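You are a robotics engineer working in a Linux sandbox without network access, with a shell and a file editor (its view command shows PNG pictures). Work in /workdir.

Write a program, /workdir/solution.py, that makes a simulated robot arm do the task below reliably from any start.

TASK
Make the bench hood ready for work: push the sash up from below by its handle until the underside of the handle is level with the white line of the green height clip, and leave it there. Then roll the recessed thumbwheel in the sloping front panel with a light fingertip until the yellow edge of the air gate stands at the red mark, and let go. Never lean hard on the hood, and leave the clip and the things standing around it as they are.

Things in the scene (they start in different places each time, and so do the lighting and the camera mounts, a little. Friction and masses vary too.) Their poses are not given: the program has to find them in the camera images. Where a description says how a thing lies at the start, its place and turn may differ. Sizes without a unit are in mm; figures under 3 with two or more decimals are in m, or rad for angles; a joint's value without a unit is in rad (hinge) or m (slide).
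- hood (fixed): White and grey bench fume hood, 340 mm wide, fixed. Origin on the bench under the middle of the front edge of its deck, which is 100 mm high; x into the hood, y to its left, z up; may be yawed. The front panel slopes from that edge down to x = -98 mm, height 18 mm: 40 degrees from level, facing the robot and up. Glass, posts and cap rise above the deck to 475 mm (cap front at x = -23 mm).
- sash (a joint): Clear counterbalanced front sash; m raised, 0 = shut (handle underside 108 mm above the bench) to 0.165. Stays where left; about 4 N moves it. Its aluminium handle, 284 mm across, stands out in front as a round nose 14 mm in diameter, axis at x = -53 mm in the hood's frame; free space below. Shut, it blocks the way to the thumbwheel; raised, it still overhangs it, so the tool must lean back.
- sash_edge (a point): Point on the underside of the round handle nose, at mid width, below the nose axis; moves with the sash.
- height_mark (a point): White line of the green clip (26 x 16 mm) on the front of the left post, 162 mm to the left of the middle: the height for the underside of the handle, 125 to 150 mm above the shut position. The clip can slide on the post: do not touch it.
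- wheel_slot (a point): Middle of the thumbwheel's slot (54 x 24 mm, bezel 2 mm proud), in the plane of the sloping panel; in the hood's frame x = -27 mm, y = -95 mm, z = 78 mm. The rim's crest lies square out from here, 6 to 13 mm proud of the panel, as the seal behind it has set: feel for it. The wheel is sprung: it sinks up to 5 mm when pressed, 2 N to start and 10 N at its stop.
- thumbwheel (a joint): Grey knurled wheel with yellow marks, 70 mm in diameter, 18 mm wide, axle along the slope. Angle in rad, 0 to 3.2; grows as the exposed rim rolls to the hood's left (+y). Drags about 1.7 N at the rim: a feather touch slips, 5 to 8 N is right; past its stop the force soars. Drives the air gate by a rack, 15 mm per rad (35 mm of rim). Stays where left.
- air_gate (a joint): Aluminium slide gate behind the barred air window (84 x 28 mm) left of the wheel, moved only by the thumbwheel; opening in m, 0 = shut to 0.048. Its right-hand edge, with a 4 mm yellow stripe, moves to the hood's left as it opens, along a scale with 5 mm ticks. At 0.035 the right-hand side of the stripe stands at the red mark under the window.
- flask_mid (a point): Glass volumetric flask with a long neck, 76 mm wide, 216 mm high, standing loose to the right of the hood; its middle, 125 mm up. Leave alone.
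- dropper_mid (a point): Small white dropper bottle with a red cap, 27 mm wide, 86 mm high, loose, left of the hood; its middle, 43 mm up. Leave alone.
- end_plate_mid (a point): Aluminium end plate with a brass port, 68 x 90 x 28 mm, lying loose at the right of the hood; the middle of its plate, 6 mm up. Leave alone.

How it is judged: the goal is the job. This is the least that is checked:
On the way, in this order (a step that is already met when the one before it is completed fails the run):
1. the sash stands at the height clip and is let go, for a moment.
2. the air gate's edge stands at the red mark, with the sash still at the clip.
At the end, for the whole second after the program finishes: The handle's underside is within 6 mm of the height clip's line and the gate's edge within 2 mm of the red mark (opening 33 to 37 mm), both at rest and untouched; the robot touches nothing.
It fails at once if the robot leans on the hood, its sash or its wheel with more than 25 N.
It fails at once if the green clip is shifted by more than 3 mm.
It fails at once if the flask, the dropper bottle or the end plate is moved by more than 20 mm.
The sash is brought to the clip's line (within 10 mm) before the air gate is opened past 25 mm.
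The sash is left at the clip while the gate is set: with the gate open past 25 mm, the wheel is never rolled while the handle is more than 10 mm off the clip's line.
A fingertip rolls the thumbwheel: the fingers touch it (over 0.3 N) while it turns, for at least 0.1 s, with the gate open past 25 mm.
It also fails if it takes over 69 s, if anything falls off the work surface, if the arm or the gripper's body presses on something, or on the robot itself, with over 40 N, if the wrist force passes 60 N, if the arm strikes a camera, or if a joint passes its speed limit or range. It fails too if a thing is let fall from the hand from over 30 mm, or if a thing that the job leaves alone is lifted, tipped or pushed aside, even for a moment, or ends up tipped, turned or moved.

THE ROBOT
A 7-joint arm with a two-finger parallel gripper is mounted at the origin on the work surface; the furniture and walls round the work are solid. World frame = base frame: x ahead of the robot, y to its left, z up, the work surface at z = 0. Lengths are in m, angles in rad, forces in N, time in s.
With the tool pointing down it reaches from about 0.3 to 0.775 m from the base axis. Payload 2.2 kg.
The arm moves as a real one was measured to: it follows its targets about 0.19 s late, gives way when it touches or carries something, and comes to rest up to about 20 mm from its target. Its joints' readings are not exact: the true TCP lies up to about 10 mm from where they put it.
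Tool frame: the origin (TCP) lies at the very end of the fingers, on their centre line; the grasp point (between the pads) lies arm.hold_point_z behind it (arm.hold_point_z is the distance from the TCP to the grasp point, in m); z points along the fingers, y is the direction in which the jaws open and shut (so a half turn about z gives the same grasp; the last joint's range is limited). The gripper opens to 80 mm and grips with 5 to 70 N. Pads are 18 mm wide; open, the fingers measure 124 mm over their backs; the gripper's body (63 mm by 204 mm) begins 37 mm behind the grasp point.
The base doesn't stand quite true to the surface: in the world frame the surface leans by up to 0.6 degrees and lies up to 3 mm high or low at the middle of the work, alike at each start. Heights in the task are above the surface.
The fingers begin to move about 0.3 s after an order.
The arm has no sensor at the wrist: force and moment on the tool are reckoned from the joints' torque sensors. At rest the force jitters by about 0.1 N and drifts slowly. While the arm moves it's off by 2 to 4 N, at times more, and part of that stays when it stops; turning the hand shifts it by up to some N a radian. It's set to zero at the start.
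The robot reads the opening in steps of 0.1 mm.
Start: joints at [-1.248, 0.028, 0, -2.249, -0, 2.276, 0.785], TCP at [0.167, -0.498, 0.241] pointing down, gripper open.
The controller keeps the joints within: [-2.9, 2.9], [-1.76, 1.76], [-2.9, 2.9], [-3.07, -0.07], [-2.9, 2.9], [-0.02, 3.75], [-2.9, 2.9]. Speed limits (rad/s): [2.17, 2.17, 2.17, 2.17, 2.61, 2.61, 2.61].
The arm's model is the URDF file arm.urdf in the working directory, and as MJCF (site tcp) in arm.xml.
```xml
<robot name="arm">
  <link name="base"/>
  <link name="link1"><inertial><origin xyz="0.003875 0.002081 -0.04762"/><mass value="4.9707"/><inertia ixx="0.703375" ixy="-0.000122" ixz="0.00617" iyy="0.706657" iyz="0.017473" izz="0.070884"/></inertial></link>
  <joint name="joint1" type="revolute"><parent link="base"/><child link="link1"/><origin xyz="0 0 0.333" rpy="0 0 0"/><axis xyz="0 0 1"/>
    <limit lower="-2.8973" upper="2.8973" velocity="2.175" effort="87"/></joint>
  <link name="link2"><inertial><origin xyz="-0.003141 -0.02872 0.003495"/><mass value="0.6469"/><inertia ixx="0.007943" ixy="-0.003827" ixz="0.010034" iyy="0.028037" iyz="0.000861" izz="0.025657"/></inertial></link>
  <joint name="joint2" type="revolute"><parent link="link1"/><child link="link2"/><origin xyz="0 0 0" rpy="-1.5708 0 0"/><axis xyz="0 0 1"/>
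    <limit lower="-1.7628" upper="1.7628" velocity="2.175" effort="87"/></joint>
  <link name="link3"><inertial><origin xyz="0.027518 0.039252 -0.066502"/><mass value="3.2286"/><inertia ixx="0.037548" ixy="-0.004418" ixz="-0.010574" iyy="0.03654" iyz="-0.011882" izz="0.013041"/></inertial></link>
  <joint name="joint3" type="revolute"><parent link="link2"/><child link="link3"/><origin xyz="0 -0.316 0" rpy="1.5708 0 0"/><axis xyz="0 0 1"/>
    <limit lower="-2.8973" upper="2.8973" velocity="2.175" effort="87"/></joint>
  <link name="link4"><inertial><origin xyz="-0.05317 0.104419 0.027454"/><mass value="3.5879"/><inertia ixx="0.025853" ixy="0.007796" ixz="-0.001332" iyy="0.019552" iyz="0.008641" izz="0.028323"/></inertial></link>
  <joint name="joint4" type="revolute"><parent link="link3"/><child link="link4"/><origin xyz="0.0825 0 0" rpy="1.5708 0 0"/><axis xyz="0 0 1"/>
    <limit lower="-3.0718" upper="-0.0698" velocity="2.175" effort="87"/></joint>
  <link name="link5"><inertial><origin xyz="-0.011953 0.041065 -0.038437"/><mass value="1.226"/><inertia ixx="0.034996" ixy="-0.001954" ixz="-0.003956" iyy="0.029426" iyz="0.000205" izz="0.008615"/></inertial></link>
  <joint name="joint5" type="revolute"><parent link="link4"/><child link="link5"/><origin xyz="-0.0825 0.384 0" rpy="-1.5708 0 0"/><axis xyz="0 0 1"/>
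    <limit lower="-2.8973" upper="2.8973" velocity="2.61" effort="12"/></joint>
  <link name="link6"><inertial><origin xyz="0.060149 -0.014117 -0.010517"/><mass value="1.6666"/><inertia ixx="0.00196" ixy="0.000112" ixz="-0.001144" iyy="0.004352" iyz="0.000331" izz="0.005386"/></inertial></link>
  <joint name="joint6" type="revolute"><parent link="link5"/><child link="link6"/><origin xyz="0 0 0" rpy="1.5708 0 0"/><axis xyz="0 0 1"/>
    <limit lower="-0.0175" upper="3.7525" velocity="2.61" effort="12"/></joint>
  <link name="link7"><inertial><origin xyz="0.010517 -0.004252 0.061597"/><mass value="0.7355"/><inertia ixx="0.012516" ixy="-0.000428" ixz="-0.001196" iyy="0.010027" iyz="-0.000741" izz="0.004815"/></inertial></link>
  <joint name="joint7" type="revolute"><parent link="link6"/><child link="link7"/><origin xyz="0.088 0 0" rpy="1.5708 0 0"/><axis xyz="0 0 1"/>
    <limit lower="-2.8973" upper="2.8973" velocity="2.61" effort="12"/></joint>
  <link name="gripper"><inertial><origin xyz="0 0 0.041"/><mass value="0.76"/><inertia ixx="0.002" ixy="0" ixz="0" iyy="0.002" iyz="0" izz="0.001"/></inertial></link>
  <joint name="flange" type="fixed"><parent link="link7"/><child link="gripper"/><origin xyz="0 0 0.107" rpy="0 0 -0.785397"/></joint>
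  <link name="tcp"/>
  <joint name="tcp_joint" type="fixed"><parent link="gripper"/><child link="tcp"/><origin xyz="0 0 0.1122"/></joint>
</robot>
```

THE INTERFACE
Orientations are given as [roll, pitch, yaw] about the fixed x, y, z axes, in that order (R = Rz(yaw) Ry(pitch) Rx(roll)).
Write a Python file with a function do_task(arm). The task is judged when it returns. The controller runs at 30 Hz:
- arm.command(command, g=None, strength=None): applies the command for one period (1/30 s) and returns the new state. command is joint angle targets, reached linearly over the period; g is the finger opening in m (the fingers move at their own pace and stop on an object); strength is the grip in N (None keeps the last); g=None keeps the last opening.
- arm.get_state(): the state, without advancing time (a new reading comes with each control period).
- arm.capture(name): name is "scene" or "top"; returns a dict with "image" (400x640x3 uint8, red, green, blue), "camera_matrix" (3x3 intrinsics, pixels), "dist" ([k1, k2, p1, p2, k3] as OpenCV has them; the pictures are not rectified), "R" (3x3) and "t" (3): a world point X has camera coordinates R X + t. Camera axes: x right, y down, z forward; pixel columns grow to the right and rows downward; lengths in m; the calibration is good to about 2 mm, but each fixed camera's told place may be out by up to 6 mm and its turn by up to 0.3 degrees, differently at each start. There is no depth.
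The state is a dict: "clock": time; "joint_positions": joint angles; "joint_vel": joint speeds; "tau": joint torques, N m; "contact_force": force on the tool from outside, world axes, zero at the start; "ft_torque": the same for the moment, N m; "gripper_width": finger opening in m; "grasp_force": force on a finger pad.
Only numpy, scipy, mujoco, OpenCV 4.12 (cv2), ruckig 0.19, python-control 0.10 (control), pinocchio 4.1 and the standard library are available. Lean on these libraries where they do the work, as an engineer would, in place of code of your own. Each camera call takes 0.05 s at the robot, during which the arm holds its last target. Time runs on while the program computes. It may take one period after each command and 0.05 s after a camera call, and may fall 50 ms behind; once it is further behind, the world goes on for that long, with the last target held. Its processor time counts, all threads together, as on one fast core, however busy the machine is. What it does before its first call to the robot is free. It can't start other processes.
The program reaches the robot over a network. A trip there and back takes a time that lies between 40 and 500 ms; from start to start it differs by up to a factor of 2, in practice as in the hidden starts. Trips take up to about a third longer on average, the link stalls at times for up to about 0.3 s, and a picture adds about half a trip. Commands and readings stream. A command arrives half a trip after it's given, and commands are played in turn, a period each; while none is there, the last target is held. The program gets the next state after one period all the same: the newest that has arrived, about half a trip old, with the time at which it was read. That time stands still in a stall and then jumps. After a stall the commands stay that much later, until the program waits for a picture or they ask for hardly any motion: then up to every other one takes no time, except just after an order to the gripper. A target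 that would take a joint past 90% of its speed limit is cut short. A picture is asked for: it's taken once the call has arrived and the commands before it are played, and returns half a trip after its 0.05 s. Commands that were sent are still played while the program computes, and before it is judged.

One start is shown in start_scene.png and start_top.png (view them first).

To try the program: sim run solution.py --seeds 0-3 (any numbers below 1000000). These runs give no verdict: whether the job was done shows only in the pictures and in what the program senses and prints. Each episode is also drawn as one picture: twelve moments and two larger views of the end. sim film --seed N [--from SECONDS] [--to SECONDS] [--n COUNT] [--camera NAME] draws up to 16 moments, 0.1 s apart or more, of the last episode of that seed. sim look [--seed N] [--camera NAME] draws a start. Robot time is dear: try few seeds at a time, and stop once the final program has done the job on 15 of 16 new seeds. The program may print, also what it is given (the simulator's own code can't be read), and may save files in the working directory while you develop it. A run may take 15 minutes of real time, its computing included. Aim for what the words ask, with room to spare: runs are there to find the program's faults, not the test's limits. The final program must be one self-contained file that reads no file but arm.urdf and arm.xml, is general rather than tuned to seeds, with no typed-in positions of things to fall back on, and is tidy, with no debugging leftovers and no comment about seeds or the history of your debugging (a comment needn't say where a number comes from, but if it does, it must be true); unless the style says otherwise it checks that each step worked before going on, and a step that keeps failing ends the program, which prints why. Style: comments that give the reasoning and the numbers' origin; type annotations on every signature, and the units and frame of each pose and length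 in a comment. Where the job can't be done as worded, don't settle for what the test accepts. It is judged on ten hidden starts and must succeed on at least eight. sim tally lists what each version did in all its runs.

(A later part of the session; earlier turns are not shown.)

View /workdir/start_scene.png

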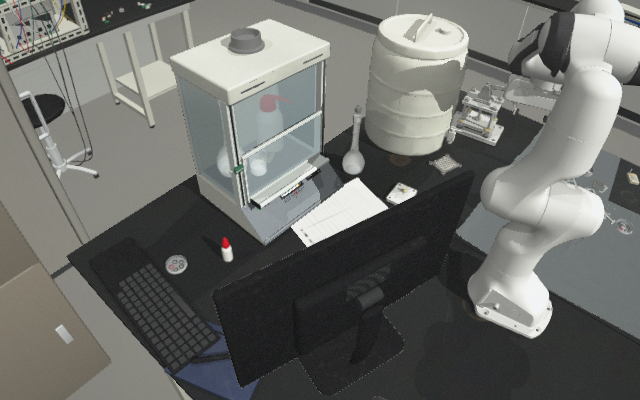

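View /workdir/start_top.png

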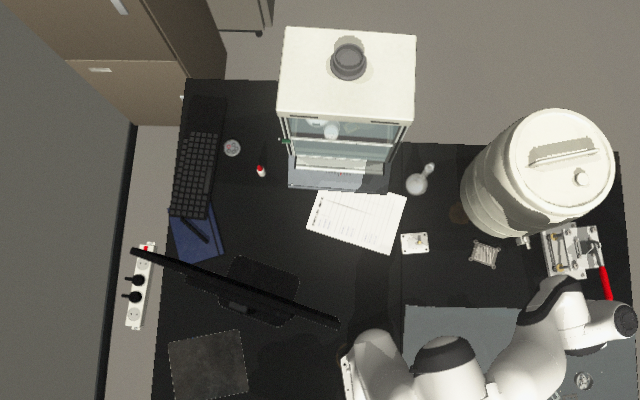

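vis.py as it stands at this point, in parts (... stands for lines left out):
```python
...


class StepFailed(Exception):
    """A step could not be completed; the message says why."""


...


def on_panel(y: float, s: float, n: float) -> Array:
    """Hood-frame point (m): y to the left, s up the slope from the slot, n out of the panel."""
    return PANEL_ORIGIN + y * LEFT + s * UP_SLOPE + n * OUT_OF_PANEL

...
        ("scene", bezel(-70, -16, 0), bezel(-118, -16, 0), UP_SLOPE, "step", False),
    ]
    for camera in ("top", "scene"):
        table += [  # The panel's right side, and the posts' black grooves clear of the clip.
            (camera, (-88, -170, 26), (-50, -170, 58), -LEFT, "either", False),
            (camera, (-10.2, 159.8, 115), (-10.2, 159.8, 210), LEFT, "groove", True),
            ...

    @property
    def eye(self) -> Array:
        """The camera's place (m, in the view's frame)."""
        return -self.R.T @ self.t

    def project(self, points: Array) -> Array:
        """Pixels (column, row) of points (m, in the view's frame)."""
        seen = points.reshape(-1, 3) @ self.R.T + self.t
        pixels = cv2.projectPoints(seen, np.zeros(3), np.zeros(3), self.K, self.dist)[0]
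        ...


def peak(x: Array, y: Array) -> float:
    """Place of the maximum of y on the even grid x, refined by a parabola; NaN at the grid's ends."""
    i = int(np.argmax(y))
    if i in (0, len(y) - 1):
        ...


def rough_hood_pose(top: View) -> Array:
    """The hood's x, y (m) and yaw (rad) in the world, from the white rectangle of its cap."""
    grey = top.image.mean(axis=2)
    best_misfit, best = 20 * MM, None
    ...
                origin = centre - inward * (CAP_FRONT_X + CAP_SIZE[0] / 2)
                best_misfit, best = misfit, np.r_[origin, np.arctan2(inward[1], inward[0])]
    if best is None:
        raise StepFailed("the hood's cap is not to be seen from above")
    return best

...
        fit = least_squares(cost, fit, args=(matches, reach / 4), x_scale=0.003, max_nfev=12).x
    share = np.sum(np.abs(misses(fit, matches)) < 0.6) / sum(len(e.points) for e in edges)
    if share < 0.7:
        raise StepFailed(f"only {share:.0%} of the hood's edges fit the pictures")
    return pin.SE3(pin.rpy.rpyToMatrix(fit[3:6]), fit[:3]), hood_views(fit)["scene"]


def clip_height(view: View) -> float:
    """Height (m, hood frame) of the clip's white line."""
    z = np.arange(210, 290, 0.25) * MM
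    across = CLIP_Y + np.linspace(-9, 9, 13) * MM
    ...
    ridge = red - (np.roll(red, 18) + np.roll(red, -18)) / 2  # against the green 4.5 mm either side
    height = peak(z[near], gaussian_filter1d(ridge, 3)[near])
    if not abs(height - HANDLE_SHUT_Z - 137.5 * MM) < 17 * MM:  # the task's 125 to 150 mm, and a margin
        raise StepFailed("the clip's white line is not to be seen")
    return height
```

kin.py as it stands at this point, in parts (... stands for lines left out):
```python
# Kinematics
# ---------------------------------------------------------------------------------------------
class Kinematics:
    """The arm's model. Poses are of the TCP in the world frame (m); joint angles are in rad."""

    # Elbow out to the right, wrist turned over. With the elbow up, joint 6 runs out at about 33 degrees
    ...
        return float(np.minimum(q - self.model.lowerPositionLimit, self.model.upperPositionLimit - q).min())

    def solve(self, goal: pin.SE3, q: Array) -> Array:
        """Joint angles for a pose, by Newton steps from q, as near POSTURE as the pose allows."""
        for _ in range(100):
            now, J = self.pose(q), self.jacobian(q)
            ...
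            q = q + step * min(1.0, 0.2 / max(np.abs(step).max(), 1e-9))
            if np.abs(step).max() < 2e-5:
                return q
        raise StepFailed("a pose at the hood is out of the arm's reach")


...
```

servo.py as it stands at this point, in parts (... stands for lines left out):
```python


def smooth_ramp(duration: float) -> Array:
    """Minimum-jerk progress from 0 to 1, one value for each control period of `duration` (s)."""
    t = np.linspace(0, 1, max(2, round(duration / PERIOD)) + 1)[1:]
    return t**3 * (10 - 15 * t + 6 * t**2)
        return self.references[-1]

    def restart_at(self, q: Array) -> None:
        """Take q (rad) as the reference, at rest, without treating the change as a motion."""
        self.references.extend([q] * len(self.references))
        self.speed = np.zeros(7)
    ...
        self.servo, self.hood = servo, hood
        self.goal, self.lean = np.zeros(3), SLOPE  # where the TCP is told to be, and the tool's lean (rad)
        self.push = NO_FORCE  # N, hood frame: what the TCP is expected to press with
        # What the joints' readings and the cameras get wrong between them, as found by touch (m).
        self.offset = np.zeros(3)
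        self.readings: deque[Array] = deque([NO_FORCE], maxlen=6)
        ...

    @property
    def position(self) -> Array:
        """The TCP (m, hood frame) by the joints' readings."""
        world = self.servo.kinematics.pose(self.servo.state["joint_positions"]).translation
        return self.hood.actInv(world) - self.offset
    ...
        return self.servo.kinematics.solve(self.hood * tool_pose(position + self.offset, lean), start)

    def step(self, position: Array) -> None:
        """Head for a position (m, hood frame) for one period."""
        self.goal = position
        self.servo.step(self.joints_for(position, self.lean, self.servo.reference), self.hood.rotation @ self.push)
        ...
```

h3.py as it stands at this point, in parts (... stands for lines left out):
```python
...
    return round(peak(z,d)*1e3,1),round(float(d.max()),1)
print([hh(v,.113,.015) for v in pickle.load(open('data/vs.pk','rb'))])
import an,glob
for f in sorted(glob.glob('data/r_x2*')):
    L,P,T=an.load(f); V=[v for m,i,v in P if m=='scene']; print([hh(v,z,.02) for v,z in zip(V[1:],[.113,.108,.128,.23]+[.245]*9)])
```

```bash
cd /workdir; cat > solution.py <<'E'
"""Make the bench hood ready: raise the sash to its clip, then set the air gate with the thumbwheel.

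1. Fit the hood's edges in both cameras. Everything after that is done in the hood's frame.
2. Put the sides of the fingers under the handle's nose and lift, checking the height in pictures.
3. Feel for the thumbwheel's crest and roll it in short strokes, reading the gate after each.

Lengths are in m, angles in rad, forces in N and times in s, unless a comment says otherwise.
"""
from __future__ import annotations

from collections import deque
from dataclasses import dataclass, replace
from typing import Any

import cv2
import numpy as np
import pinocchio as pin
from scipy.interpolate import BPoly
from scipy.ndimage import gaussian_filter1d, map_coordinates
from scipy.optimize import least_squares

Array = np.ndarray
MM = 1e-3


class StepFailed(Exception):
    """A step could not be completed; the message says why."""


# --------------------------------------------------------------------------------------------------
# The hood's shape. Hood frame: x into the hood, y to its left, z up from the bench; lengths in m.
# Figures are the task's, except those marked as measured.
# --------------------------------------------------------------------------------------------------
INWARD, LEFT, UP = np.eye(3)
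SLOPE = np.radians(40.0)
UP_SLOPE = np.array([np.cos(SLOPE), 0.0, np.sin(SLOPE)])
OUT_OF_PANEL = np.array([-np.sin(SLOPE), 0.0, np.cos(SLOPE)])
PANEL_ORIGIN = np.array([-27.0, 0.0, 77.4]) * MM  # on the panel at mid width, level with the wheel's slot
CAP_Z, CAP_FRONT_X = 475 * MM, -23 * MM
CAP_SIZE = np.array([238.0, 338.0]) * MM  # depth and width, measured in pictures
CLIP_Y = 162 * MM
CLIP_FACE_X = -18.7 * MM  # measured in pictures
NOSE_X, NOSE_RADIUS = -53 * MM, 7 * MM
HANDLE_SHUT_Z, SASH_TRAVEL = 108 * MM, 165 * MM  # the handle's underside
# Where the handle's bright top meets its black left end cap: y, and height over the underside.
# Measured in pictures of the sash pressed shut.
END_CAP_Y, END_CAP_RISE = 138.5 * MM, 11.7 * MM
WHEEL_Y = -95 * MM
CREST_LOWEST, CREST_HIGHEST = 6 * MM, 13 * MM  # out of the panel
WHEEL_PRELOAD, WHEEL_SPRING, WHEEL_DRAG = 2.0, 1600.0, 1.7  # N; N / m, from 10 N at 5 mm; N
RIM_PER_GATE = 35 / 15
STRIPE_WIDTH = 4 * MM
GATE_DEPTH = 6.4 * MM  # behind the panel, measured from the parallax between the two cameras


def on_panel(y: float, s: float, n: float) -> Array:
    """Hood-frame point (m): y to the left, s up the slope from the slot, n out of the panel."""
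    return PANEL_ORIGIN + y * LEFT + s * UP_SLOPE + n * OUT_OF_PANEL


def out_of_panel(point: Array) -> Array:
    """How far hood-frame points (m) stand out of the panel's plane (m)."""
    return (point - PANEL_ORIGIN) @ OUT_OF_PANEL


@dataclass(frozen=True)
class Edge:
    """A straight feature of the hood and how a camera sees it."""

    camera: str
    points: Array  # m, hood frame
    across: Array  # hood-frame direction across the feature; for a "step", towards its darker side
    look: str  # "step", "either" (a step that may go either way) or "groove" (a dark line)
    bold: bool  # distinct enough to be searched for from a rough pose


def hood_edges() -> list[Edge]:
    """Features for the pose fit. Sizes that the task does not give were fitted to pictures of the hood."""
    table = [  # camera, the two ends (mm, hood frame), across, look, bold
        # Outline of the cap, whose edges are rounded.
        ("top", (214.6, -155, 472.3), (214.6, 155, 472.3), INWARD, "step", True),
        ("top", (-10, 169, 470.3), (200, 169, 470.3), LEFT, "step", True),
        ("top", (-10, -169, 470.3), (200, -169, 470.3), -LEFT, "step", True),
        ("top", (-22.9, -155, 473), (-22.9, 155, 473), -INWARD, "step", True),
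        ("scene", (212.6, -155, 474.3), (212.6, -90, 474.3), INWARD, "step", True),
        ("scene", (212.6, 50, 474.3), (212.6, 155, 474.3), INWARD, "step", True),
        ("scene", (-10, -166.4, 474.1), (200, -166.4, 474.1), -LEFT, "step", True),
        ("scene", (-23, -140, 436.6), (-23, 140, 436.6), -UP, "step", False),
        # Outline of the base and of the sloping panel.
        ("top", (-88, 170, 26), (-27, 170, 77.4), LEFT, "step", True),
        ("top", (-98.5, -160, 10), (-98.5, 160, 10), -INWARD, "either", False),
        ("scene", (-60, 166.4, 4.7), (195, 166.4, 4.7), -UP, "step", True),
        # Lower sides of the dark bezels round the air window and the wheel's slot.
        ("scene", (-40.8, 40, 65.8), (-40.8, 5, 65.8), UP_SLOPE, "step", False),
        ("scene", (-39.3, -70, 67.1), (-39.3, -118, 67.1), UP_SLOPE, "step", False),
    ]
    for camera in ("top", "scene"):
        table += [  # The panel's right side, and the posts' black grooves where the clip never is.
            (camera, (-88, -170, 26), (-50, -170, 58), -LEFT, "either", False),
            (camera, (-10.2, 159.8, 115), (-10.2, 159.8, 210), LEFT, "groove", True),
            (camera, (-10.2, 159.8, 290), (-10.2, 159.8, 400), LEFT, "groove", True),
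            (camera, (-10.2, -159.8, 200), (-10.2, -159.8, 400), LEFT, "groove", camera == "scene"),
        ]
    edges = []
    for camera, a, b, across, look, bold in table:
        count = max(4, int(np.linalg.norm(np.subtract(b, a)) / 15))  # a sample every 15 mm
        edges.append(Edge(camera, np.linspace(a, b, count) * MM, across, look, bold))
    return edges


# --------------------------------------------------------------------------------------------------
# Vision. A pixel spans about 3 mm at the hood, so features are averaged along their length and
# placed to a fraction of a pixel.
# --------------------------------------------------------------------------------------------------
FINE = 0.25 * MM  # spacing of the samples across a feature


@dataclass(frozen=True)
class View:
    """A picture and its camera: a point X (m, world or hood frame) is at R X + t in the camera's frame."""

    camera: str
    image: Array
    K: Array
    dist: Array
    R: Array
    t: Array

    @property
    def eye(self) -> Array:
        """The camera's place (m, in the view's frame)."""
        return -self.R.T @ self.t

    def project(self, points: Array) -> Array:
        """Pixels (column, row) of points (m, in the view's frame)."""
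        seen = points.reshape(-1, 3) @ self.R.T + self.t
        pixels = cv2.projectPoints(seen, np.zeros(3), np.zeros(3), self.K, self.dist)[0]
        return pixels.reshape(*points.shape[:-1], 2)

    def at_height(self, pixels: Array, z: float) -> Array:
        """Where the pixels' rays reach the height z (m, in the view's frame)."""
        flat = cv2.undistortPoints(pixels.reshape(-1, 1, 2).astype(float), self.K, self.dist)
        rays = np.c_[flat.reshape(-1, 2), np.ones(len(flat))] @ self.R
        return self.eye + rays * (z - self.eye[2]) / rays[:, 2:]

    def profile(self, start: Array, end: Array, direction: Array, offsets: Array) -> Array:
        """Mean red, green and blue of a line shifted along a direction by each offset (m, view's frame)."""
        points = np.linspace(start, end, 15) + offsets[:, None, None] * direction
        where = np.moveaxis(self.project(points), -1, 0)[::-1]
        return np.array([map_coordinates(self.image[..., k], where, order=1).mean(axis=1) for k in range(3)])

    def refreshed(self, arm: Any) -> View:
        """The same view with a new picture: the cameras do not move during a run."""
        return replace(self, image=arm.capture(self.camera)["image"].astype(np.float32))


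def survey(arm: Any) -> tuple[dict[str, View], float]:
    """World-frame views from both cameras, and the link's round trip (s) as timed from the pictures."""
    views, clocks = {}, [arm.get_state()["clock"]]
    for camera in ("top", "scene"):
        shots = []
        for _ in range(2):  # averaged, to thin out the sensor's noise
            shots.append(arm.capture(camera))
            clocks.append(arm.get_state()["clock"])
        image = np.mean([shot["image"] for shot in shots], axis=0, dtype=np.float32)
        calibration = [np.asarray(shots[0][key], float) for key in ("camera_matrix", "dist", "R", "t")]
        views[camera] = View(camera, image, *calibration)
    # A picture takes 0.05 s and one and a half trips; no trip is shorter than 0.04 s.
    return views, max(0.04, (float(np.median(np.diff(clocks))) - 0.05) / 1.5)


def peak(x: Array, y: Array) -> float:
    """Place of the maximum of y on the even grid x, refined by a parabola; NaN at the grid's ends."""
    i = int(np.argmax(y))
    if i in (0, len(y) - 1):
        return float("nan")
    return float(x[i] + (x[1] - x[0]) * 0.5 * (y[i - 1] - y[i + 1]) / (y[i - 1] - 2 * y[i] + y[i + 1]))


def band_centre(y: Array, tint: Array) -> tuple[float, float]:
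    """Centroid (m, on the grid y) and height over its surroundings of the strongest narrow band of a tint."""
    tint = tint - np.median(tint)
    i = int(np.argmax(gaussian_filter1d(tint, 6)))
    weight = np.maximum(tint - 0.15 * tint[i], 1e-9) * (np.abs(y - y[i]) < 7 * MM)
    return float(weight @ y / weight.sum()), float(tint[i])


def rough_hood_pose(top: View) -> Array:
    """The hood's x, y (m) and yaw (rad) in the world, from the white rectangle of its cap."""
    grey = top.image.mean(axis=2)
    best_misfit, best = 20 * MM, None
    for level in range(110, 250, 15):  # the lighting varies, so no one threshold will do
        mask = cv2.morphologyEx((grey > level).astype(np.uint8), cv2.MORPH_OPEN, np.ones((3, 3)))
        for contour in cv2.findContours(mask, cv2.RETR_LIST, cv2.CHAIN_APPROX_SIMPLE)[0]:
            if cv2.contourArea(contour) < 3000:  # the cap covers some 13000 pixels
                continue
            outline = top.at_height(contour, CAP_Z)[:, :2].astype(np.float32)
            centre, size, degrees = cv2.minAreaRect(outline)
            misfit = np.abs(np.sort(size) - CAP_SIZE).max()
            if misfit < best_misfit and cv2.contourArea(outline) > 0.9 * size[0] * size[1]:
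                yaw = np.radians(degrees + (90 if size[0] > size[1] else 0))
                inward = np.array([np.cos(yaw), np.sin(yaw)])
                inward *= np.sign(inward @ centre)  # the hood faces the robot
                origin = centre - inward * (CAP_FRONT_X + CAP_SIZE[0] / 2)
                best_misfit, best = misfit, np.r_[origin, np.arctan2(inward[1], inward[0])]
    if best is None:
        raise StepFailed("the hood's cap is not to be seen from above")
    return best


def find_edge(view: View, grey: Array, edge: Edge, reach: float) -> tuple[Array, Array, Array]:
    """Search `reach` pixels across an edge. Gives the points found (m, hood frame), pixels and normals."""
    pixels = view.project(edge.points)
    along = np.gradient(pixels, axis=0)
    along /= np.linalg.norm(along, axis=1, keepdims=True)
    normal = along[:, ::-1] * [-1, 1]
    normal *= np.sign((view.project(edge.points + MM * edge.across) - pixels)[0] @ normal[0])
    offsets = np.arange(-reach - 1.5, reach + 1.51, 0.25)
    grid = (pixels[:, None, None] + offsets[:, None, None] * normal[:, None, None]
            + np.arange(-1, 2)[:, None] * along[:, None, None])
    profile = map_coordinates(grey, [grid[..., 1], grid[..., 0]], order=1, mode="nearest").mean(axis=2)
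    if edge.look == "groove":  # darker than 1.5 pixels to either side
        score = (profile[:, :-12] + profile[:, 12:]) / 2 - profile[:, 6:-6]
    else:  # fall in brightness over one pixel
        score = profile[:, 4:-8] - profile[:, 8:-4]
    score = gaussian_filter1d(np.abs(score) if edge.look == "either" else score, 1.5, axis=1)
    shift = np.array([peak(offsets[6:-6], row) for row in score])
    found = np.isfinite(shift) & (score.max(axis=1) > 5)  # grey levels; a picture's noise is about 2
    return edge.points[found], (pixels + shift[:, None] * normal)[found], normal[found]


def locate_hood(views: dict[str, View]) -> tuple[pin.SE3, dict[str, View]]:
    """The hood's pose in the world (m), and the world-frame views re-expressed in the hood frame.

    The cameras' told poses disagree by several pixels, so each gets a correction, fitted along with
    the hood's pose. The hood-frame views are then good to a fraction of a pixel, though the pose in
    the world is only good to a few mm.
    """
    x, y, yaw = rough_hood_pose(views["top"])
    # Unknowns (m, rad): the hood's x, y, z, roll, pitch, yaw; then each camera's shift and turn.
    # Their spreads are about half the bounds that the task gives for the bench and the cameras.
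    prior = np.r_[x, y, 0, 0, 0, yaw, np.zeros(12)]
    spread = np.array([1, 1, 0.002, 0.005, 0.005, 1] + 2 * (3 * [0.003] + 3 * [0.002]))
    greys = {name: view.image.mean(axis=2) for name, view in views.items()}

    def hood_views(p: Array) -> dict[str, View]:
        result = {}
        for name, error in (("top", p[6:12]), ("scene", p[12:])):
            R = pin.exp3(error[3:]) @ views[name].R
            result[name] = replace(views[name], R=R @ pin.rpy.rpyToMatrix(p[3:6]),
                                   t=R @ (p[:3] - views[name].eye - error[:3]))
        return result

    def misses(p: Array, matches: dict[str, list[Array]]) -> Array:
        seen = hood_views(p)
        return np.concatenate([((seen[name].project(points) - pixels) * normals).sum(axis=1)
                               for name, (points, pixels, normals) in matches.items()])

    def cost(p: Array, matches: dict[str, list[Array]], scale: float) -> Array:
        miss = misses(p, matches) / scale  # Cauchy loss on the pixels, plain squares on the priors
        return np.r_[0.6 * np.sign(miss) * np.sqrt(np.log1p(miss**2)), (p - prior) / spread]

    edges, fit = hood_edges(), prior
    for reach in (9.0, 4.0, 2.0, 1.5):  # pixels
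        matches = {}
        for name, view in hood_views(fit).items():
            hits = [find_edge(view, greys[name], edge, reach)
                    for edge in edges if edge.camera == name and (edge.bold or reach < 3)]
            matches[name] = [np.concatenate(part) for part in zip(*hits)]
            if len(matches[name][0]) < 20:
                raise StepFailed(f"the hood's edges are not to be seen in the {name} camera")
        fit = least_squares(cost, fit, args=(matches, reach / 4), x_scale=0.003, max_nfev=12).x
    share = np.sum(np.abs(misses(fit, matches)) < 0.6) / sum(len(edge.points) for edge in edges)
    if share < 0.7:
        raise StepFailed(f"only {share:.0%} of the hood's edges fit the pictures")
    return pin.SE3(pin.rpy.rpyToMatrix(fit[3:6]), fit[:3]), hood_views(fit)


def clip_height(scene: View) -> float:
    """Height (m, hood frame) of the clip's white line."""
    z = np.arange(210 * MM, 290 * MM, FINE)
    middle = CLIP_FACE_X * INWARD + CLIP_Y * LEFT
    red, green, blue = scene.profile(middle - 9 * MM * LEFT, middle + 9 * MM * LEFT, UP, z)
    greenness = green - (red + blue) / 2
    # The camera looks down on the clip, so the greenest part is its top; the line shows just below that.
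    near = np.abs(z - (z[np.argmax(greenness)] - 12.5 * MM)) < 8 * MM
    ridge = red - (np.roll(red, 18) + np.roll(red, -18)) / 2  # against the green 4.5 mm to either side
    height = peak(z[near], gaussian_filter1d(ridge, 3)[near])
    # The task puts the line 125 to 150 mm above the shut handle.
    if greenness.max() < 10 or not 120 * MM < height - HANDLE_SHUT_Z < 155 * MM:
        raise StepFailed("the clip's white line is not to be seen")
    return height


def handle_height(scene: View) -> float:
    """Height (m, hood frame) of the handle's underside, from its left end, which the hand never hides."""
    z = HANDLE_SHUT_Z + np.arange(-20 * MM, SASH_TRAVEL + 20 * MM, FINE)
    corner = END_CAP_Y * LEFT + END_CAP_RISE * UP
    grey = scene.profile(corner - 52 * MM * INWARD, corner - 30 * MM * INWARD, UP, z).mean(axis=0)
    # The end cap is the darkest thing with something bright just above it (5 mm to either side).
    contrast = grey[40:] / (grey[:-40] + 1)
    near = np.abs(z - z[20 + np.argmax(contrast)]) < 8 * MM
    height = peak(z[near], gaussian_filter1d(grey, 6, order=1)[near])
    if contrast.max() < 1.8 or np.isnan(height):
        raise StepFailed("the sash's handle is not to be seen")
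    return height


def red_mark(scene: View) -> float:
    """y (m, hood frame) of the red mark on the scale under the air window."""
    y = np.arange(-42 * MM, 42 * MM, FINE)  # the window's width
    red, green, _ = scene.profile(on_panel(0, -31 * MM, 0), on_panel(0, -22 * MM, 0), LEFT, y)
    place, strength = band_centre(y, red - green * np.median(red / green))
    if strength < 8:
        raise StepFailed("the red mark is not to be seen")
    return place


def gate_edge(views: list[View]) -> float:
    """y (m, hood frame) of the gate's edge, which is the right-hand side of its yellow stripe."""
    y = np.arange(-48 * MM, 34 * MM, FINE)
    readings = []
    for view in views:
        # The middle of the window only: from above, the handle and the hand hide its upper and lower parts.
        colour = view.profile(on_panel(0, -9 * MM, -GATE_DEPTH), on_panel(0, 6 * MM, -GATE_DEPTH), LEFT, y)
        # The bare aluminium at the window's left end shows the colour of the light.
        red, _, blue = colour / colour[:, y > 18 * MM].mean(axis=1, keepdims=True)
        place, strength = band_centre(y, red - blue)
        if strength > 0.25:  # a stripe in plain sight gives 0.5 or more
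            readings.append((strength, place - STRIPE_WIDTH / 2))
    if not readings:
        raise StepFailed("the gate's yellow stripe is not to be seen")
    places = [place for _, place in readings]
    # If the cameras disagree, the hand hides part of the stripe from one: trust the clearer one.
    return float(np.mean(places)) if np.ptp(places) < 1.5 * MM else max(readings)[1]


# --------------------------------------------------------------------------------------------------
# Motion
# --------------------------------------------------------------------------------------------------
PERIOD = 1 / 30
TIME_LIMIT = 66.0  # leaves time to back off within the task's 69 s
FORCE_LIMIT = 16.0  # no step needs 10 N, and the hood tolerates 25 N
NO_FORCE = np.zeros(3)
# Slightly apart, the two fingertips make a longer rack for the wheel; the rim dips only 0.2 mm into the gap.
FINGER_GAP = 8 * MM


class Kinematics:
    """The arm's model. Poses are of the TCP in the world frame (m); joint angles are in rad."""

    # Elbow out to the right, wrist turned over. With the elbow up, joint 6 runs out at about 33 degrees
    # of lean at a near hood, and the forearm comes close to the monitor on the left.
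    POSTURE = np.array([-1.2, 1.0, 1.25, -2.4, -2.4, 2.2, -0.8])
    POSTURE_WEIGHT = np.array([0.0, 1.0, 0.0, 0.0, 1.0, 0.0, 0.0])  # joints 2 and 5 come nearest their limits

    def __init__(self) -> None:
        self.model = pin.buildModelFromUrdf("arm.urdf")
        self.data = self.model.createData()
        self.tcp = self.model.getFrameId("tcp")

    def pose(self, q: Array) -> pin.SE3:
        pin.framesForwardKinematics(self.model, self.data, q)
        return self.data.oMf[self.tcp].copy()

    def jacobian(self, q: Array) -> Array:
        return pin.computeFrameJacobian(self.model, self.data, q, self.tcp, pin.LOCAL_WORLD_ALIGNED)

    def solve(self, goal: pin.SE3, q: Array) -> Array:
        """Joint angles for a pose, by Newton steps from q, as near POSTURE as the pose allows."""
        for _ in range(100):
            now, J = self.pose(q), self.jacobian(q)
            error = np.r_[goal.translation - now.translation, pin.log3(goal.rotation @ now.rotation.T)]
            system = np.block([[np.diag(self.POSTURE_WEIGHT + 0.5), J.T], [J, -1e-7 * np.eye(6)]])
            step = np.linalg.solve(system, np.r_[self.POSTURE_WEIGHT * (self.POSTURE - q), error])[:7]
            size = np.abs(step).max()
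            q = q + step * 0.2 / max(size, 0.2)
            margin = np.minimum(q - self.model.lowerPositionLimit, self.model.upperPositionLimit - q)
            if size < 2e-5 and margin.min() > 0.03:
                return q
        raise StepFailed("a pose at the hood is out of the arm's reach")


def tool_axes(lean: float) -> tuple[Array, Array]:
    """Hood-frame directions along the fingers and out of their upper side, at a lean (rad) from upright."""
    return np.sin(lean) * INWARD - np.cos(lean) * UP, np.cos(lean) * INWARD + np.sin(lean) * UP


def smooth_ramp(duration: float) -> Array:
    """Minimum-jerk progress from 0 to 1, one value for each control period of `duration` (s)."""
    t = np.linspace(0, 1, round(duration / PERIOD) + 1)[1:]
    return t**3 * (10 - 15 * t + 6 * t**2)


class Servo:
    """Makes the soft arm follow joint references (rad) to about 1 mm at the TCP.

    The arm acts as springs and dampers on its joints and at its flange, working against dry friction
    that leaves the TCP up to 8 mm short. So the torque that is wanted is worked out here and turned
    into an offset of the target.
    """

    # Fitted to a log of the arm moving freely.
    JOINT_SPRING = np.array([40.0, 30.0, 50.0, 25.0, 35.0, 25.0, 10.0])  # N m / rad
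    JOINT_DAMPER = np.array([5.1, 6.8, 5.4, 5.9, 3.3, 2.0, 1.0])  # N m s / rad
    FLANGE_SPRING = np.repeat([400.0, 15.0], 3)  # N / m and N m / rad
    FLANGE_DAMPER = np.repeat([37.0, 2.0], 3)  # N s / m and N m s / rad
    FRICTION = np.array([0.76, 0.76, 0.73, 0.66, 0.72, 0.83, 0.44])  # N m, on an unloaded joint
    FRICTION_PER_LOAD = 0.013  # N m per N m of gravity torque
    TORQUE_BIAS = np.array([-0.15, -0.27, -0.07, -0.60, 0.08, 0.02, 0.07])  # N m
    EXTRA_WEIGHT = 3.3  # N on the flange that the arm's own controller leaves out
    EXTRA_MOMENT = np.array([-0.148, -0.103, 0.109])  # N m: that weight times its place, tool frame
    # From arm.xml.
    ROTOR_INERTIA = np.array([0.161, 0.236, 0.154, 0.104, 0.057, 0.049, 0.033])  # kg m^2
    FLANGE_TO_TCP = 0.1122  # m
    # Tuned on a simulation of the fitted model; the link's delay makes higher gains ring.
    PROPORTIONAL, INTEGRAL = 0.2, 0.8  # times the arm's own stiffness; the same per s
    FRICTION_SHARE = 0.9  # less than all is cancelled, so that a joint cannot run on by itself
    CLOSING_RATE, CREEP_SPEED = 3.0, 0.01  # 1 / s and rad / s: which way friction is to be helped
    ACCELERATION_CAP = 3.0  # rad / s^2, for the first period of a move at constant speed

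    def __init__(self, arm: Any, kinematics: Kinematics, round_trip: float) -> None:
        self.arm, self.kinematics = arm, kinematics
        self.state = arm.get_state()
        # A reading answers the reference of one round trip (s) and between two and three periods earlier.
        lag = round(round_trip / PERIOD + 2.6)
        self.references = deque([np.array(self.state["joint_positions"])] * lag, maxlen=lag)
        self.gain = min(1.0, 4 / lag)  # feedback is eased off on a slow link
        self.speed = np.zeros(7)  # rad / s, of the reference
        self.trim = np.zeros(7)  # N m, integral action

    @property
    def reference(self) -> Array:
        return self.references[-1]

    def restart_at(self, q: Array) -> None:
        """Take q (rad) as the reference, at rest, without treating the change as a motion."""
        self.references.extend([q] * len(self.references))
        self.speed = np.zeros(7)

    def send(self, target: Array) -> None:
        """Play a target (rad) for one period.

        While the link stalls, and for as long again, the target is repeated: the arm does not move on
        blind, and repeated targets are skipped, which clears the backlog.
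        """
        backlog = 0
        while True:
            clock = self.state["clock"]
            self.state = self.arm.command(target, g=FINGER_GAP, strength=40.0)
            backlog += 1 if self.state["clock"] <= clock else -1
            if backlog <= 0:
                return

    def step(self, q: Array, push: Array = NO_FORCE, feedback: bool = True) -> None:
        """Follow the reference q (rad) for one period, pressing with `push` (N, world frame) at the TCP."""
        model, data = self.kinematics.model, self.kinematics.data
        speed = (q - self.reference) / PERIOD
        acceleration = np.clip((speed - self.speed) / PERIOD, -self.ACCELERATION_CAP, self.ACCELERATION_CAP)
        error = self.gain * (self.references[0] - self.state["joint_positions"]) * feedback
        self.references.append(q)
        self.speed = speed

        tool, at_tcp = self.kinematics.pose(q).rotation, self.kinematics.jacobian(q)
        J = at_tcp.copy()  # moved back to the flange
        J[:3] += pin.skew(self.FLANGE_TO_TCP * tool[:, 2]) @ J[3:]
        spring = np.diag(self.JOINT_SPRING) + J.T * self.FLANGE_SPRING @ J
        damper = np.diag(self.JOINT_DAMPER) + J.T * self.FLANGE_DAMPER @ J
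        inertia = pin.crba(model, data, q) + np.diag(self.ROTOR_INERTIA)
        weight = np.r_[self.EXTRA_WEIGHT * UP, np.cross(tool @ self.EXTRA_MOMENT, UP)]
        load = np.abs(pin.computeGeneralizedGravity(model, data, q))
        friction = self.FRICTION_SHARE * (self.FRICTION + self.FRICTION_PER_LOAD * load)

        pull = np.diag(spring) * error
        self.trim = np.clip(self.trim + self.INTEGRAL * PERIOD * pull, -self.FRICTION, self.FRICTION)
        torque = (inertia @ acceleration + damper @ speed + J.T @ weight + self.TORQUE_BIAS
                  + friction * np.tanh((speed + self.CLOSING_RATE * error) / self.CREEP_SPEED)
                  + at_tcp[:3].T @ push + self.PROPORTIONAL * pull + self.trim)
        target = q + np.linalg.solve(spring, torque)
        self.send(np.clip(target, model.lowerPositionLimit, model.upperPositionLimit))


class Hand:
    """Moves the TCP in the hood frame (m), with the jaws across the hood, watching the force on it."""

    def __init__(self, servo: Servo, hood: pin.SE3) -> None:
        self.servo, self.hood = servo, hood
        self.goal = np.zeros(3)  # m, hood frame: where the TCP is told to be
        self.lean = SLOPE  # rad, back from upright
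        self.push = NO_FORCE  # N, hood frame: what the TCP is expected to press with
        # What the joints' readings and the cameras get wrong between them (m, hood frame).
        self.offset = np.zeros(3)
        self.readings: deque[Array] = deque(maxlen=6)  # N, hood frame
        self.zero = NO_FORCE

    @property
    def position(self) -> Array:
        """The TCP (m, hood frame) by the joints' readings."""
        world = self.servo.kinematics.pose(self.servo.state["joint_positions"]).translation
        return self.hood.actInv(world) - self.offset

    @property
    def force(self) -> Array:
        """Force on the tool (N, hood frame) since the last tare, over two periods."""
        return np.mean(list(self.readings)[-2:], axis=0) - self.zero

    def tare(self) -> None:
        self.zero = np.mean(self.readings, axis=0)

    def correct(self, error: Array) -> None:
        """Take in that `position` reads `error` (m, hood frame) too far; the arm stays where it is."""
        self.offset = self.offset + error
        self.goal = self.goal - error

    def joints_for(self, position: Array, start: Array) -> Array:
        """Joint angles (rad), sought from `start`, for a TCP position (m, hood frame) at the present lean."""
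        fingers, upper_side = tool_axes(self.lean)
        pose = pin.SE3(np.c_[-upper_side, LEFT, fingers], position + self.offset)
        return self.servo.kinematics.solve(self.hood * pose, start)

    def step(self, position: Array, guarded: bool = True) -> None:
        """Head for a position (m, hood frame) for one period."""
        self.goal = position
        self.servo.step(self.joints_for(position, self.servo.reference), self.hood.rotation @ self.push)
        self.readings.append(self.hood.rotation.T @ self.servo.state["contact_force"])
        if guarded and np.linalg.norm(self.force) > FORCE_LIMIT:
            raise StepFailed(f"the hand met {np.linalg.norm(self.force):.0f} N")
        if guarded and self.servo.state["clock"] > TIME_LIMIT:
            raise StepFailed("the time is up")

    def hold(self, duration: float) -> None:
        for _ in range(round(duration / PERIOD)):
            self.step(self.goal)

    def move(self, position: Array, duration: float, lean: float | None = None, push: Array = NO_FORCE) -> None:
        """Go straight to a position (m, hood frame), blending to a lean (rad) and a push (N, hood frame)."""
        start, start_lean, start_push = self.goal, self.lean, self.push
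        for part in smooth_ramp(duration):
            self.lean = start_lean if lean is None else start_lean + part * (lean - start_lean)
            self.push = start_push + part * (push - start_push)
            self.step(start + part * (position - start))

    def stop_at(self, position: Array) -> None:
        """End the motion at once, with the goal put at a position (m, hood frame) that the TCP is near."""
        self.goal = position
        self.servo.restart_at(self.joints_for(position, self.servo.reference))

    def creep(self, direction: Array, reach: float, speed: float, force: float) -> tuple[bool, Array, Array]:
        """Creep up to `reach` (m) along a hood-frame direction at `speed` (m/s), until it meets `force` (N).

        Gives whether it did, the positions passed (m, hood frame) and the resistance (N) at each.
        """
        start, positions, resistances = self.goal, [], []
        for tick, distance in enumerate(np.arange(0, reach, speed * PERIOD)):
            self.step(start + distance * direction)
            if tick < 10:  # the reading shifts as the joints get going, so it is zeroed under way
                self.tare()
            positions.append(self.position)
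            resistances.append(-(self.readings[-1] - self.zero) @ direction)
            if met := -self.force @ direction > force:
                self.push = force * direction
                self.stop_at(self.goal + (self.position - self.goal) @ direction * direction)
                return True, np.array(positions), np.array(resistances)
        self.stop_at(self.goal)
        return False, np.array(positions), np.array(resistances)

    def swing_in(self, position: Array) -> None:
        """From the arm's start to a position (m, hood frame) in front of the sash's glass."""
        # A cubic Bezier curve in joint space. Its inner points (rad) were optimised against a rough model
        # of the room: the hand is drawn in towards the base, and kept high while the wrist turns over.
        inner = [[-2.78, -0.46, 1.37, -2.31, -1.00, 0.53, -0.15], [-2.90, 1.04, 2.90, -2.92, -1.38, 0.62, -0.98]]
        end = self.joints_for(position, Kinematics.POSTURE)
        curve = BPoly(np.array([self.servo.reference, *inner, end])[:, None], [0, 1])
        for part in smooth_ramp(4.2):  # the fastest joint reaches two thirds of its speed limit
            self.servo.step(curve(part), feedback=False)
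        for _ in range(self.readings.maxlen):
            self.step(position, guarded=False)
        self.tare()
        if np.linalg.norm(self.position - position) > 25 * MM:
            raise StepFailed("the arm did not arrive in front of the hood")

    def back_off(self) -> None:
        """After a failure: stop pressing, and draw the fingers back 30 mm along their own line."""
        self.push = NO_FORCE
        start = self.position
        self.stop_at(start)
        for part in smooth_ramp(1.0):
            self.step(start - part * 30 * MM * tool_axes(self.lean)[0], guarded=False)


# --------------------------------------------------------------------------------------------------
# The sash
# --------------------------------------------------------------------------------------------------
LIFT_Y = -70 * MM  # hood frame: right of the middle, which keeps the wrist away from the monitor
LIFT_LEAN = np.radians(48.0)  # nearly as flat as the range of joint 5 allows
FINGER_HALF_WIDTH = 9 * MM
# How far the fingertips reach past the nose: the gripper's body would meet it at 39 mm.
LIFT_BITE = 18 * MM
SASH_DRAG = 4.0  # N


def under_handle(height: float, bite: float) -> Array:
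    """TCP (m, hood frame) with the fingers' upper side on the nose, whose underside is at `height` (m)."""
    fingers, upper_side = tool_axes(LIFT_LEAN)
    nose = np.array([NOSE_X, LIFT_Y, height + NOSE_RADIUS])
    return nose - (NOSE_RADIUS + FINGER_HALF_WIDTH) * upper_side + bite * fingers


def lift(arm: Any, hand: Hand, scene: View, rise: float) -> float:
    """Push straight up by `rise` (m). Gives the handle's height (m, hood frame) as then seen."""
    hand.move(hand.goal + rise * UP, 0.8 + rise / 0.06, push=SASH_DRAG * UP)
    hand.hold(0.4)
    return handle_height(scene.refreshed(arm))


def raise_sash(arm: Any, hand: Hand, scene: View, clip: float) -> None:
    """Push the handle's underside up to the height `clip` (m, hood frame), and let go."""
    fingers, upper_side = tool_axes(LIFT_LEAN)
    gap = 16 * MM  # under the nose on the way in: more than the arm's and the cameras' errors together
    height = handle_height(scene)
    for bite in LIFT_BITE + np.array([0, 7, 12]) * MM:  # if the fingers miss or slip, reach further in
        below = under_handle(height, bite) - gap * upper_side
        hand.move(below - (bite + 25 * MM) * fingers, 1.8, lean=SLOPE)
        hand.move(below, 1.2, lean=LIFT_LEAN)
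        hand.hold(0.1)
        hand.creep(upper_side, gap + 3 * MM, 12 * MM, 3.0)

        # A first short lift shows that the handle comes along. As the fingers then touch a thing whose
        # place is known, it also shows the hand's error up the slope, which matters at the narrow wheel.
        before, height = height, lift(arm, hand, scene, min(20 * MM, (clip - height) / 2))
        carrying = height > before + 2 * MM
        if carrying:
            hand.correct((hand.position - under_handle(height, bite)) @ upper_side * upper_side)
        # The fingers cannot pull the sash back, so a long lift stops short, for another look.
        while carrying and clip - height > 1.5 * MM:
            rise = clip - height - (10 * MM if clip - height > 20 * MM else 0.5 * MM)
            before, height = height, lift(arm, hand, scene, rise)
            carrying = height > before + rise / 2 - 2 * MM

        hand.move(hand.goal - gap * upper_side, 0.8)
        hand.hold(0.3)
        height = handle_height(scene.refreshed(arm))
        if abs(height - clip) < 4 * MM:
            return
        if height > clip:
            break
        hand.move(hand.goal - (bite + 25 * MM) * fingers, 1.0)
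    raise StepFailed(f"the handle stands {(height - clip) / MM:+.0f} mm from the clip's line")


# --------------------------------------------------------------------------------------------------
# The air gate
# --------------------------------------------------------------------------------------------------
LONGEST_STROKE = 24 * MM  # the crest stays under the fingertips even if the hand is some mm to one side
PARK_Y = WHEEL_Y - LONGEST_STROKE / 2  # hood frame; here the gripper's body leaves the window in sight
HOVER = 6 * MM  # over the crest, between strokes
HAND_ERROR = 12 * MM  # allowed for in the search for the crest
GATE_TOLERANCE = 0.7 * MM  # a third of what the task allows


def feel_crest(hand: Hand) -> float:
    """How far the wheel's crest stands out of the panel (m), by the hand's own reckoning."""
    highest, lowest = CREST_HIGHEST + HAND_ERROR, CREST_LOWEST - HAND_ERROR
    hand.move(on_panel(WHEEL_Y, 0, highest + 2 * MM), 1.1, lean=SLOPE)
    hand.hold(0.2)
    met, positions, resistances = hand.creep(-OUT_OF_PANEL, highest - lowest + 5 * MM, 7 * MM, 5.0)
    if not met:
        raise StepFailed("the thumbwheel was not felt where the cameras put it")
    # The force reading wanders by a newton or two, but the joints' readings are steady. So the crest is
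    # placed by fitting the wheel's spring, with a free zero, to the last 7 mm of the way.
    heights = out_of_panel(positions)
    last = heights < heights[-1] + 7 * MM
    crests = heights[-1] + np.arange(0, 5 * MM, 0.05 * MM)
    sink = crests[:, None] - heights[last]
    misfit = np.std(resistances[last] - (sink > 0) * (WHEEL_PRELOAD + WHEEL_SPRING * sink), axis=1)
    crest = float(crests[np.argmin(misfit)])
    hand.move(on_panel(WHEEL_Y, 0, crest + HOVER), 0.7)
    return crest


def stroke(hand: Hand, crest: float, length: float, force: float) -> None:
    """Roll the rim `length` (m) to the left, pressing with `force` (N) on a crest `crest` (m) out of the panel.

    The wheel's own spring sets the force: the fingertips are held at the depth that gives it.
    """
    start = on_panel(WHEEL_Y - length / 2, 0, crest)
    if np.linalg.norm(start + HOVER * OUT_OF_PANEL - hand.goal) > 0.5 * MM:
        hand.move(start + HOVER * OUT_OF_PANEL, 0.6)
        hand.hold(0.1)
    hand.tare()
    hand.move(start, 0.5)
    press, sink = -force * OUT_OF_PANEL, (force - WHEEL_PRELOAD) / WHEEL_SPRING
    hand.move(start - sink * OUT_OF_PANEL, 0.4, push=press)
    hand.hold(0.15)
    travel = length + (hand.position - hand.goal) @ LEFT  # counted from where the fingertips really landed
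    hand.move(hand.goal + travel * LEFT, 0.7 + abs(length) / 0.04, push=press + np.sign(length) * WHEEL_DRAG * LEFT)
    hand.hold(0.25)
    hand.move(hand.goal + (sink + HOVER) * OUT_OF_PANEL, 0.6)


def set_gate(arm: Any, hand: Hand, views: dict[str, View], mark: float) -> None:
    """Roll the wheel until the gate's edge stands at y = `mark` (m, hood frame)."""

    def remaining() -> float:
        """What the gate still has to open (m), read with the hand parked."""
        hand.move(on_panel(PARK_Y, 0, crest + HOVER), 0.8)
        hand.hold(0.2)
        return mark - gate_edge([view.refreshed(arm) for view in views.values()])

    hand.move(np.array([-75 * MM, WHEEL_Y, 150 * MM]), 1.2)  # down and back, clear of the handle
    crest = feel_crest(hand)
    forces = [5.5, 6.5, 7.5]  # N; the task asks for 5 to 8, and a stroke that slips is followed by a firmer one
    to_go = remaining()
    while abs(to_go) > GATE_TOLERANCE:  # the time limit ends this if it does not converge
        length = float(np.clip(to_go * RIM_PER_GATE, -LONGEST_STROKE, LONGEST_STROKE))
        stroke(hand, crest, length, forces[0])
        before, to_go = to_go, remaining()
        # Very short strokes say little about slip.
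        if abs(length) > 5 * MM and (before - to_go) * RIM_PER_GATE / length < 0.5:
            forces.pop(0)
            if not forces:
                raise StepFailed(f"the gate does not follow the wheel, {to_go / MM:+.0f} mm from the mark")
            crest = feel_crest(hand)


def do_task(arm: Any) -> None:
    """Do the job, or stop and print why not."""
    kinematics, hand = Kinematics(), None
    try:
        world_views, round_trip = survey(arm)
        hood, views = locate_hood(world_views)
        scene = views["scene"]
        clip, mark = clip_height(scene), red_mark(scene)

        hand = Hand(Servo(arm, kinematics, round_trip), hood)
        hand.swing_in(np.array([-80 * MM, -60 * MM, 250 * MM]))  # hood frame: above the shut handle
        raise_sash(arm, hand, scene, clip)
        set_gate(arm, hand, views, mark)
        hand.move(on_panel(WHEEL_Y, -30 * MM, 55 * MM), 1.0)  # clear of the wheel and of the handle
        hand.hold(0.4)

        last = {name: view.refreshed(arm) for name, view in views.items()}
        sash_error, gate_error = handle_height(last["scene"]) - clip, gate_edge(list(last.values())) - mark
        report = f"handle {sash_error / MM:+.1f} mm from the clip, gate {gate_error / MM:+.1f} mm from the mark"
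        if abs(sash_error) > 6 * MM or abs(gate_error) > 2 * MM:  # the task's tolerances
            raise StepFailed(report)
        print(f"Done: {report}.")
    except StepFailed as failure:
        print(f"Stopped: {failure}.")
        if hand is not None and hand.readings:  # there are none until the hand is at the hood
            hand.back_off()
E
sed -i 's/if met := -self.force/if -self.force/' solution.py
cat > ts.py <<'E'
import solution as S,g,pickle,glob,numpy as np
from dataclasses import replace
def mk(d): return {n:S.View(n,c['image'].astype(np.float32),c['camera_matrix'],c['dist'],c['R'],c['t']) for n,c in d.items()}
def con(scene):
    z=S.HANDLE_SHUT_Z+np.arange(-.02,.185,S.FINE); c=S.END_CAP_Y*S.LEFT+S.END_CAP_RISE*S.UP
    gr=scene.profile(c-.052*S.INWARD,c-.03*S.INWARD,S.UP,z).mean(0); k=gr[40:]/(gr[:-40]+1); i=k.argmax(); return round(float(k[i]),1),round(float(k[abs(np.arange(len(k))-i)>60].max()),1)
def tr(f,*a):
    try: return round(f(*a)*1e3,1)
    except S.StepFailed as e: return str(e)
if __name__=='__main__':
  for d in g.load():
    T,V=S.locate_hood(mk(d)); s=V['scene']; print(tr(S.clip_height,s),tr(S.handle_height,s),con(s),tr(S.red_mark,s))
  for f in sorted(glob.glob('data/r_x2*')):
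    L,P=pickle.load(open(f,'rb')); T,V=S.locate_hood(mk({n:c for n,i,c in P[:4]})); W=[replace(V[n],image=c['image'].astype(np.float32)) for n,i,c in P[4:]]
    print([(tr(S.handle_height,s),con(s),tr(S.gate_edge,[t]),tr(S.gate_edge,[s])) for t,s in zip(W[::2],W[1::2])][2:])
E
python ts.py
```

```text
241.1 110.3 (3.7, 1.2) -7.4
247.9 110.9 (5.0, 1.4) -7.3
249.3 117.6 (3.1, 1.2) -7.5
245.9 115.8 (3.2, 1.1) -7.5
236.7 108.4 (3.4, 1.3) -7.3
254.3 116.1 (2.9, 1.1) -8.0
243.7 111.8 (5.5, 1.3) -8.0
252.3 116.6 (3.6, 1.1) -7.5
251.0 110.3 (2.9, 1.1) -7.4
244.9 114.5 (3.3, 1.1) -7.7
248.5 110.6 (4.5, 1.2) -6.4
245.3 109.4 (3.7, 1.3) -7.0
254.3 112.3 (6.5, 1.2) -7.6
247.9 109.8 (2.9, 1.1) -7.0
234.9 112.3 (4.1, 1.1) -7.7
238.9 109.8 (4.0, 1.2) -7.4
[(232.8, (6.1, 1.7), "the gate's yellow stripe is not to be seen", -28.1), (247.7, (6.0, 1.7), "the gate's yellow stripe is not to be seen", -28.2), (247.7, (6.1, 1.7), -28.0, -28.1), (247.7, (6.2, 1.7), -27.9, -28.1), (247.7, (6.1, 1.7), -27.9, -28.2), (247.7, (6.4, 1.7), -18.0, -18.1), (247.7, (6.3, 1.7), -8.5, -8.5), (247.7, (6.1, 1.7), -8.4, -8.5)]
[(226.5, (3.7, 1.2), -38.0, -38.1), (240.4, (4.0, 1.3), -37.8, -38.1), (240.3, (4.0, 1.3), -37.9, -38.2), (240.4, (4.0, 1.3), -37.9, -38.2), (240.4, (3.8, 1.3), -37.8, -38.1), (240.5, (3.9, 1.3), -28.5, -28.1), (240.4, (4.0, 1.3), -19.2, -19.2), (240.4, (4.1, 1.2), -19.2, -19.2)]
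[(233.1, (4.1, 1.1), "the gate's yellow stripe is not to be seen", -34.4), (248.4, (4.0, 1.1), "the gate's yellow stripe is not to be seen", -34.5), (248.4, (4.2, 1.1), -34.3, -34.5), (248.3, (4.0, 1.1), -34.3, -34.2), (248.4, (4.1, 1.1), -34.2, -34.5), (248.3, (4.1, 1.1), -24.5, -24.6), (248.3, (4.1, 1.1), -14.6, -14.7), (248.3, (4.2, 1.1), -5.3, -5.3), (248.3, (4.1, 1.1), -5.3, -5.4)]
```

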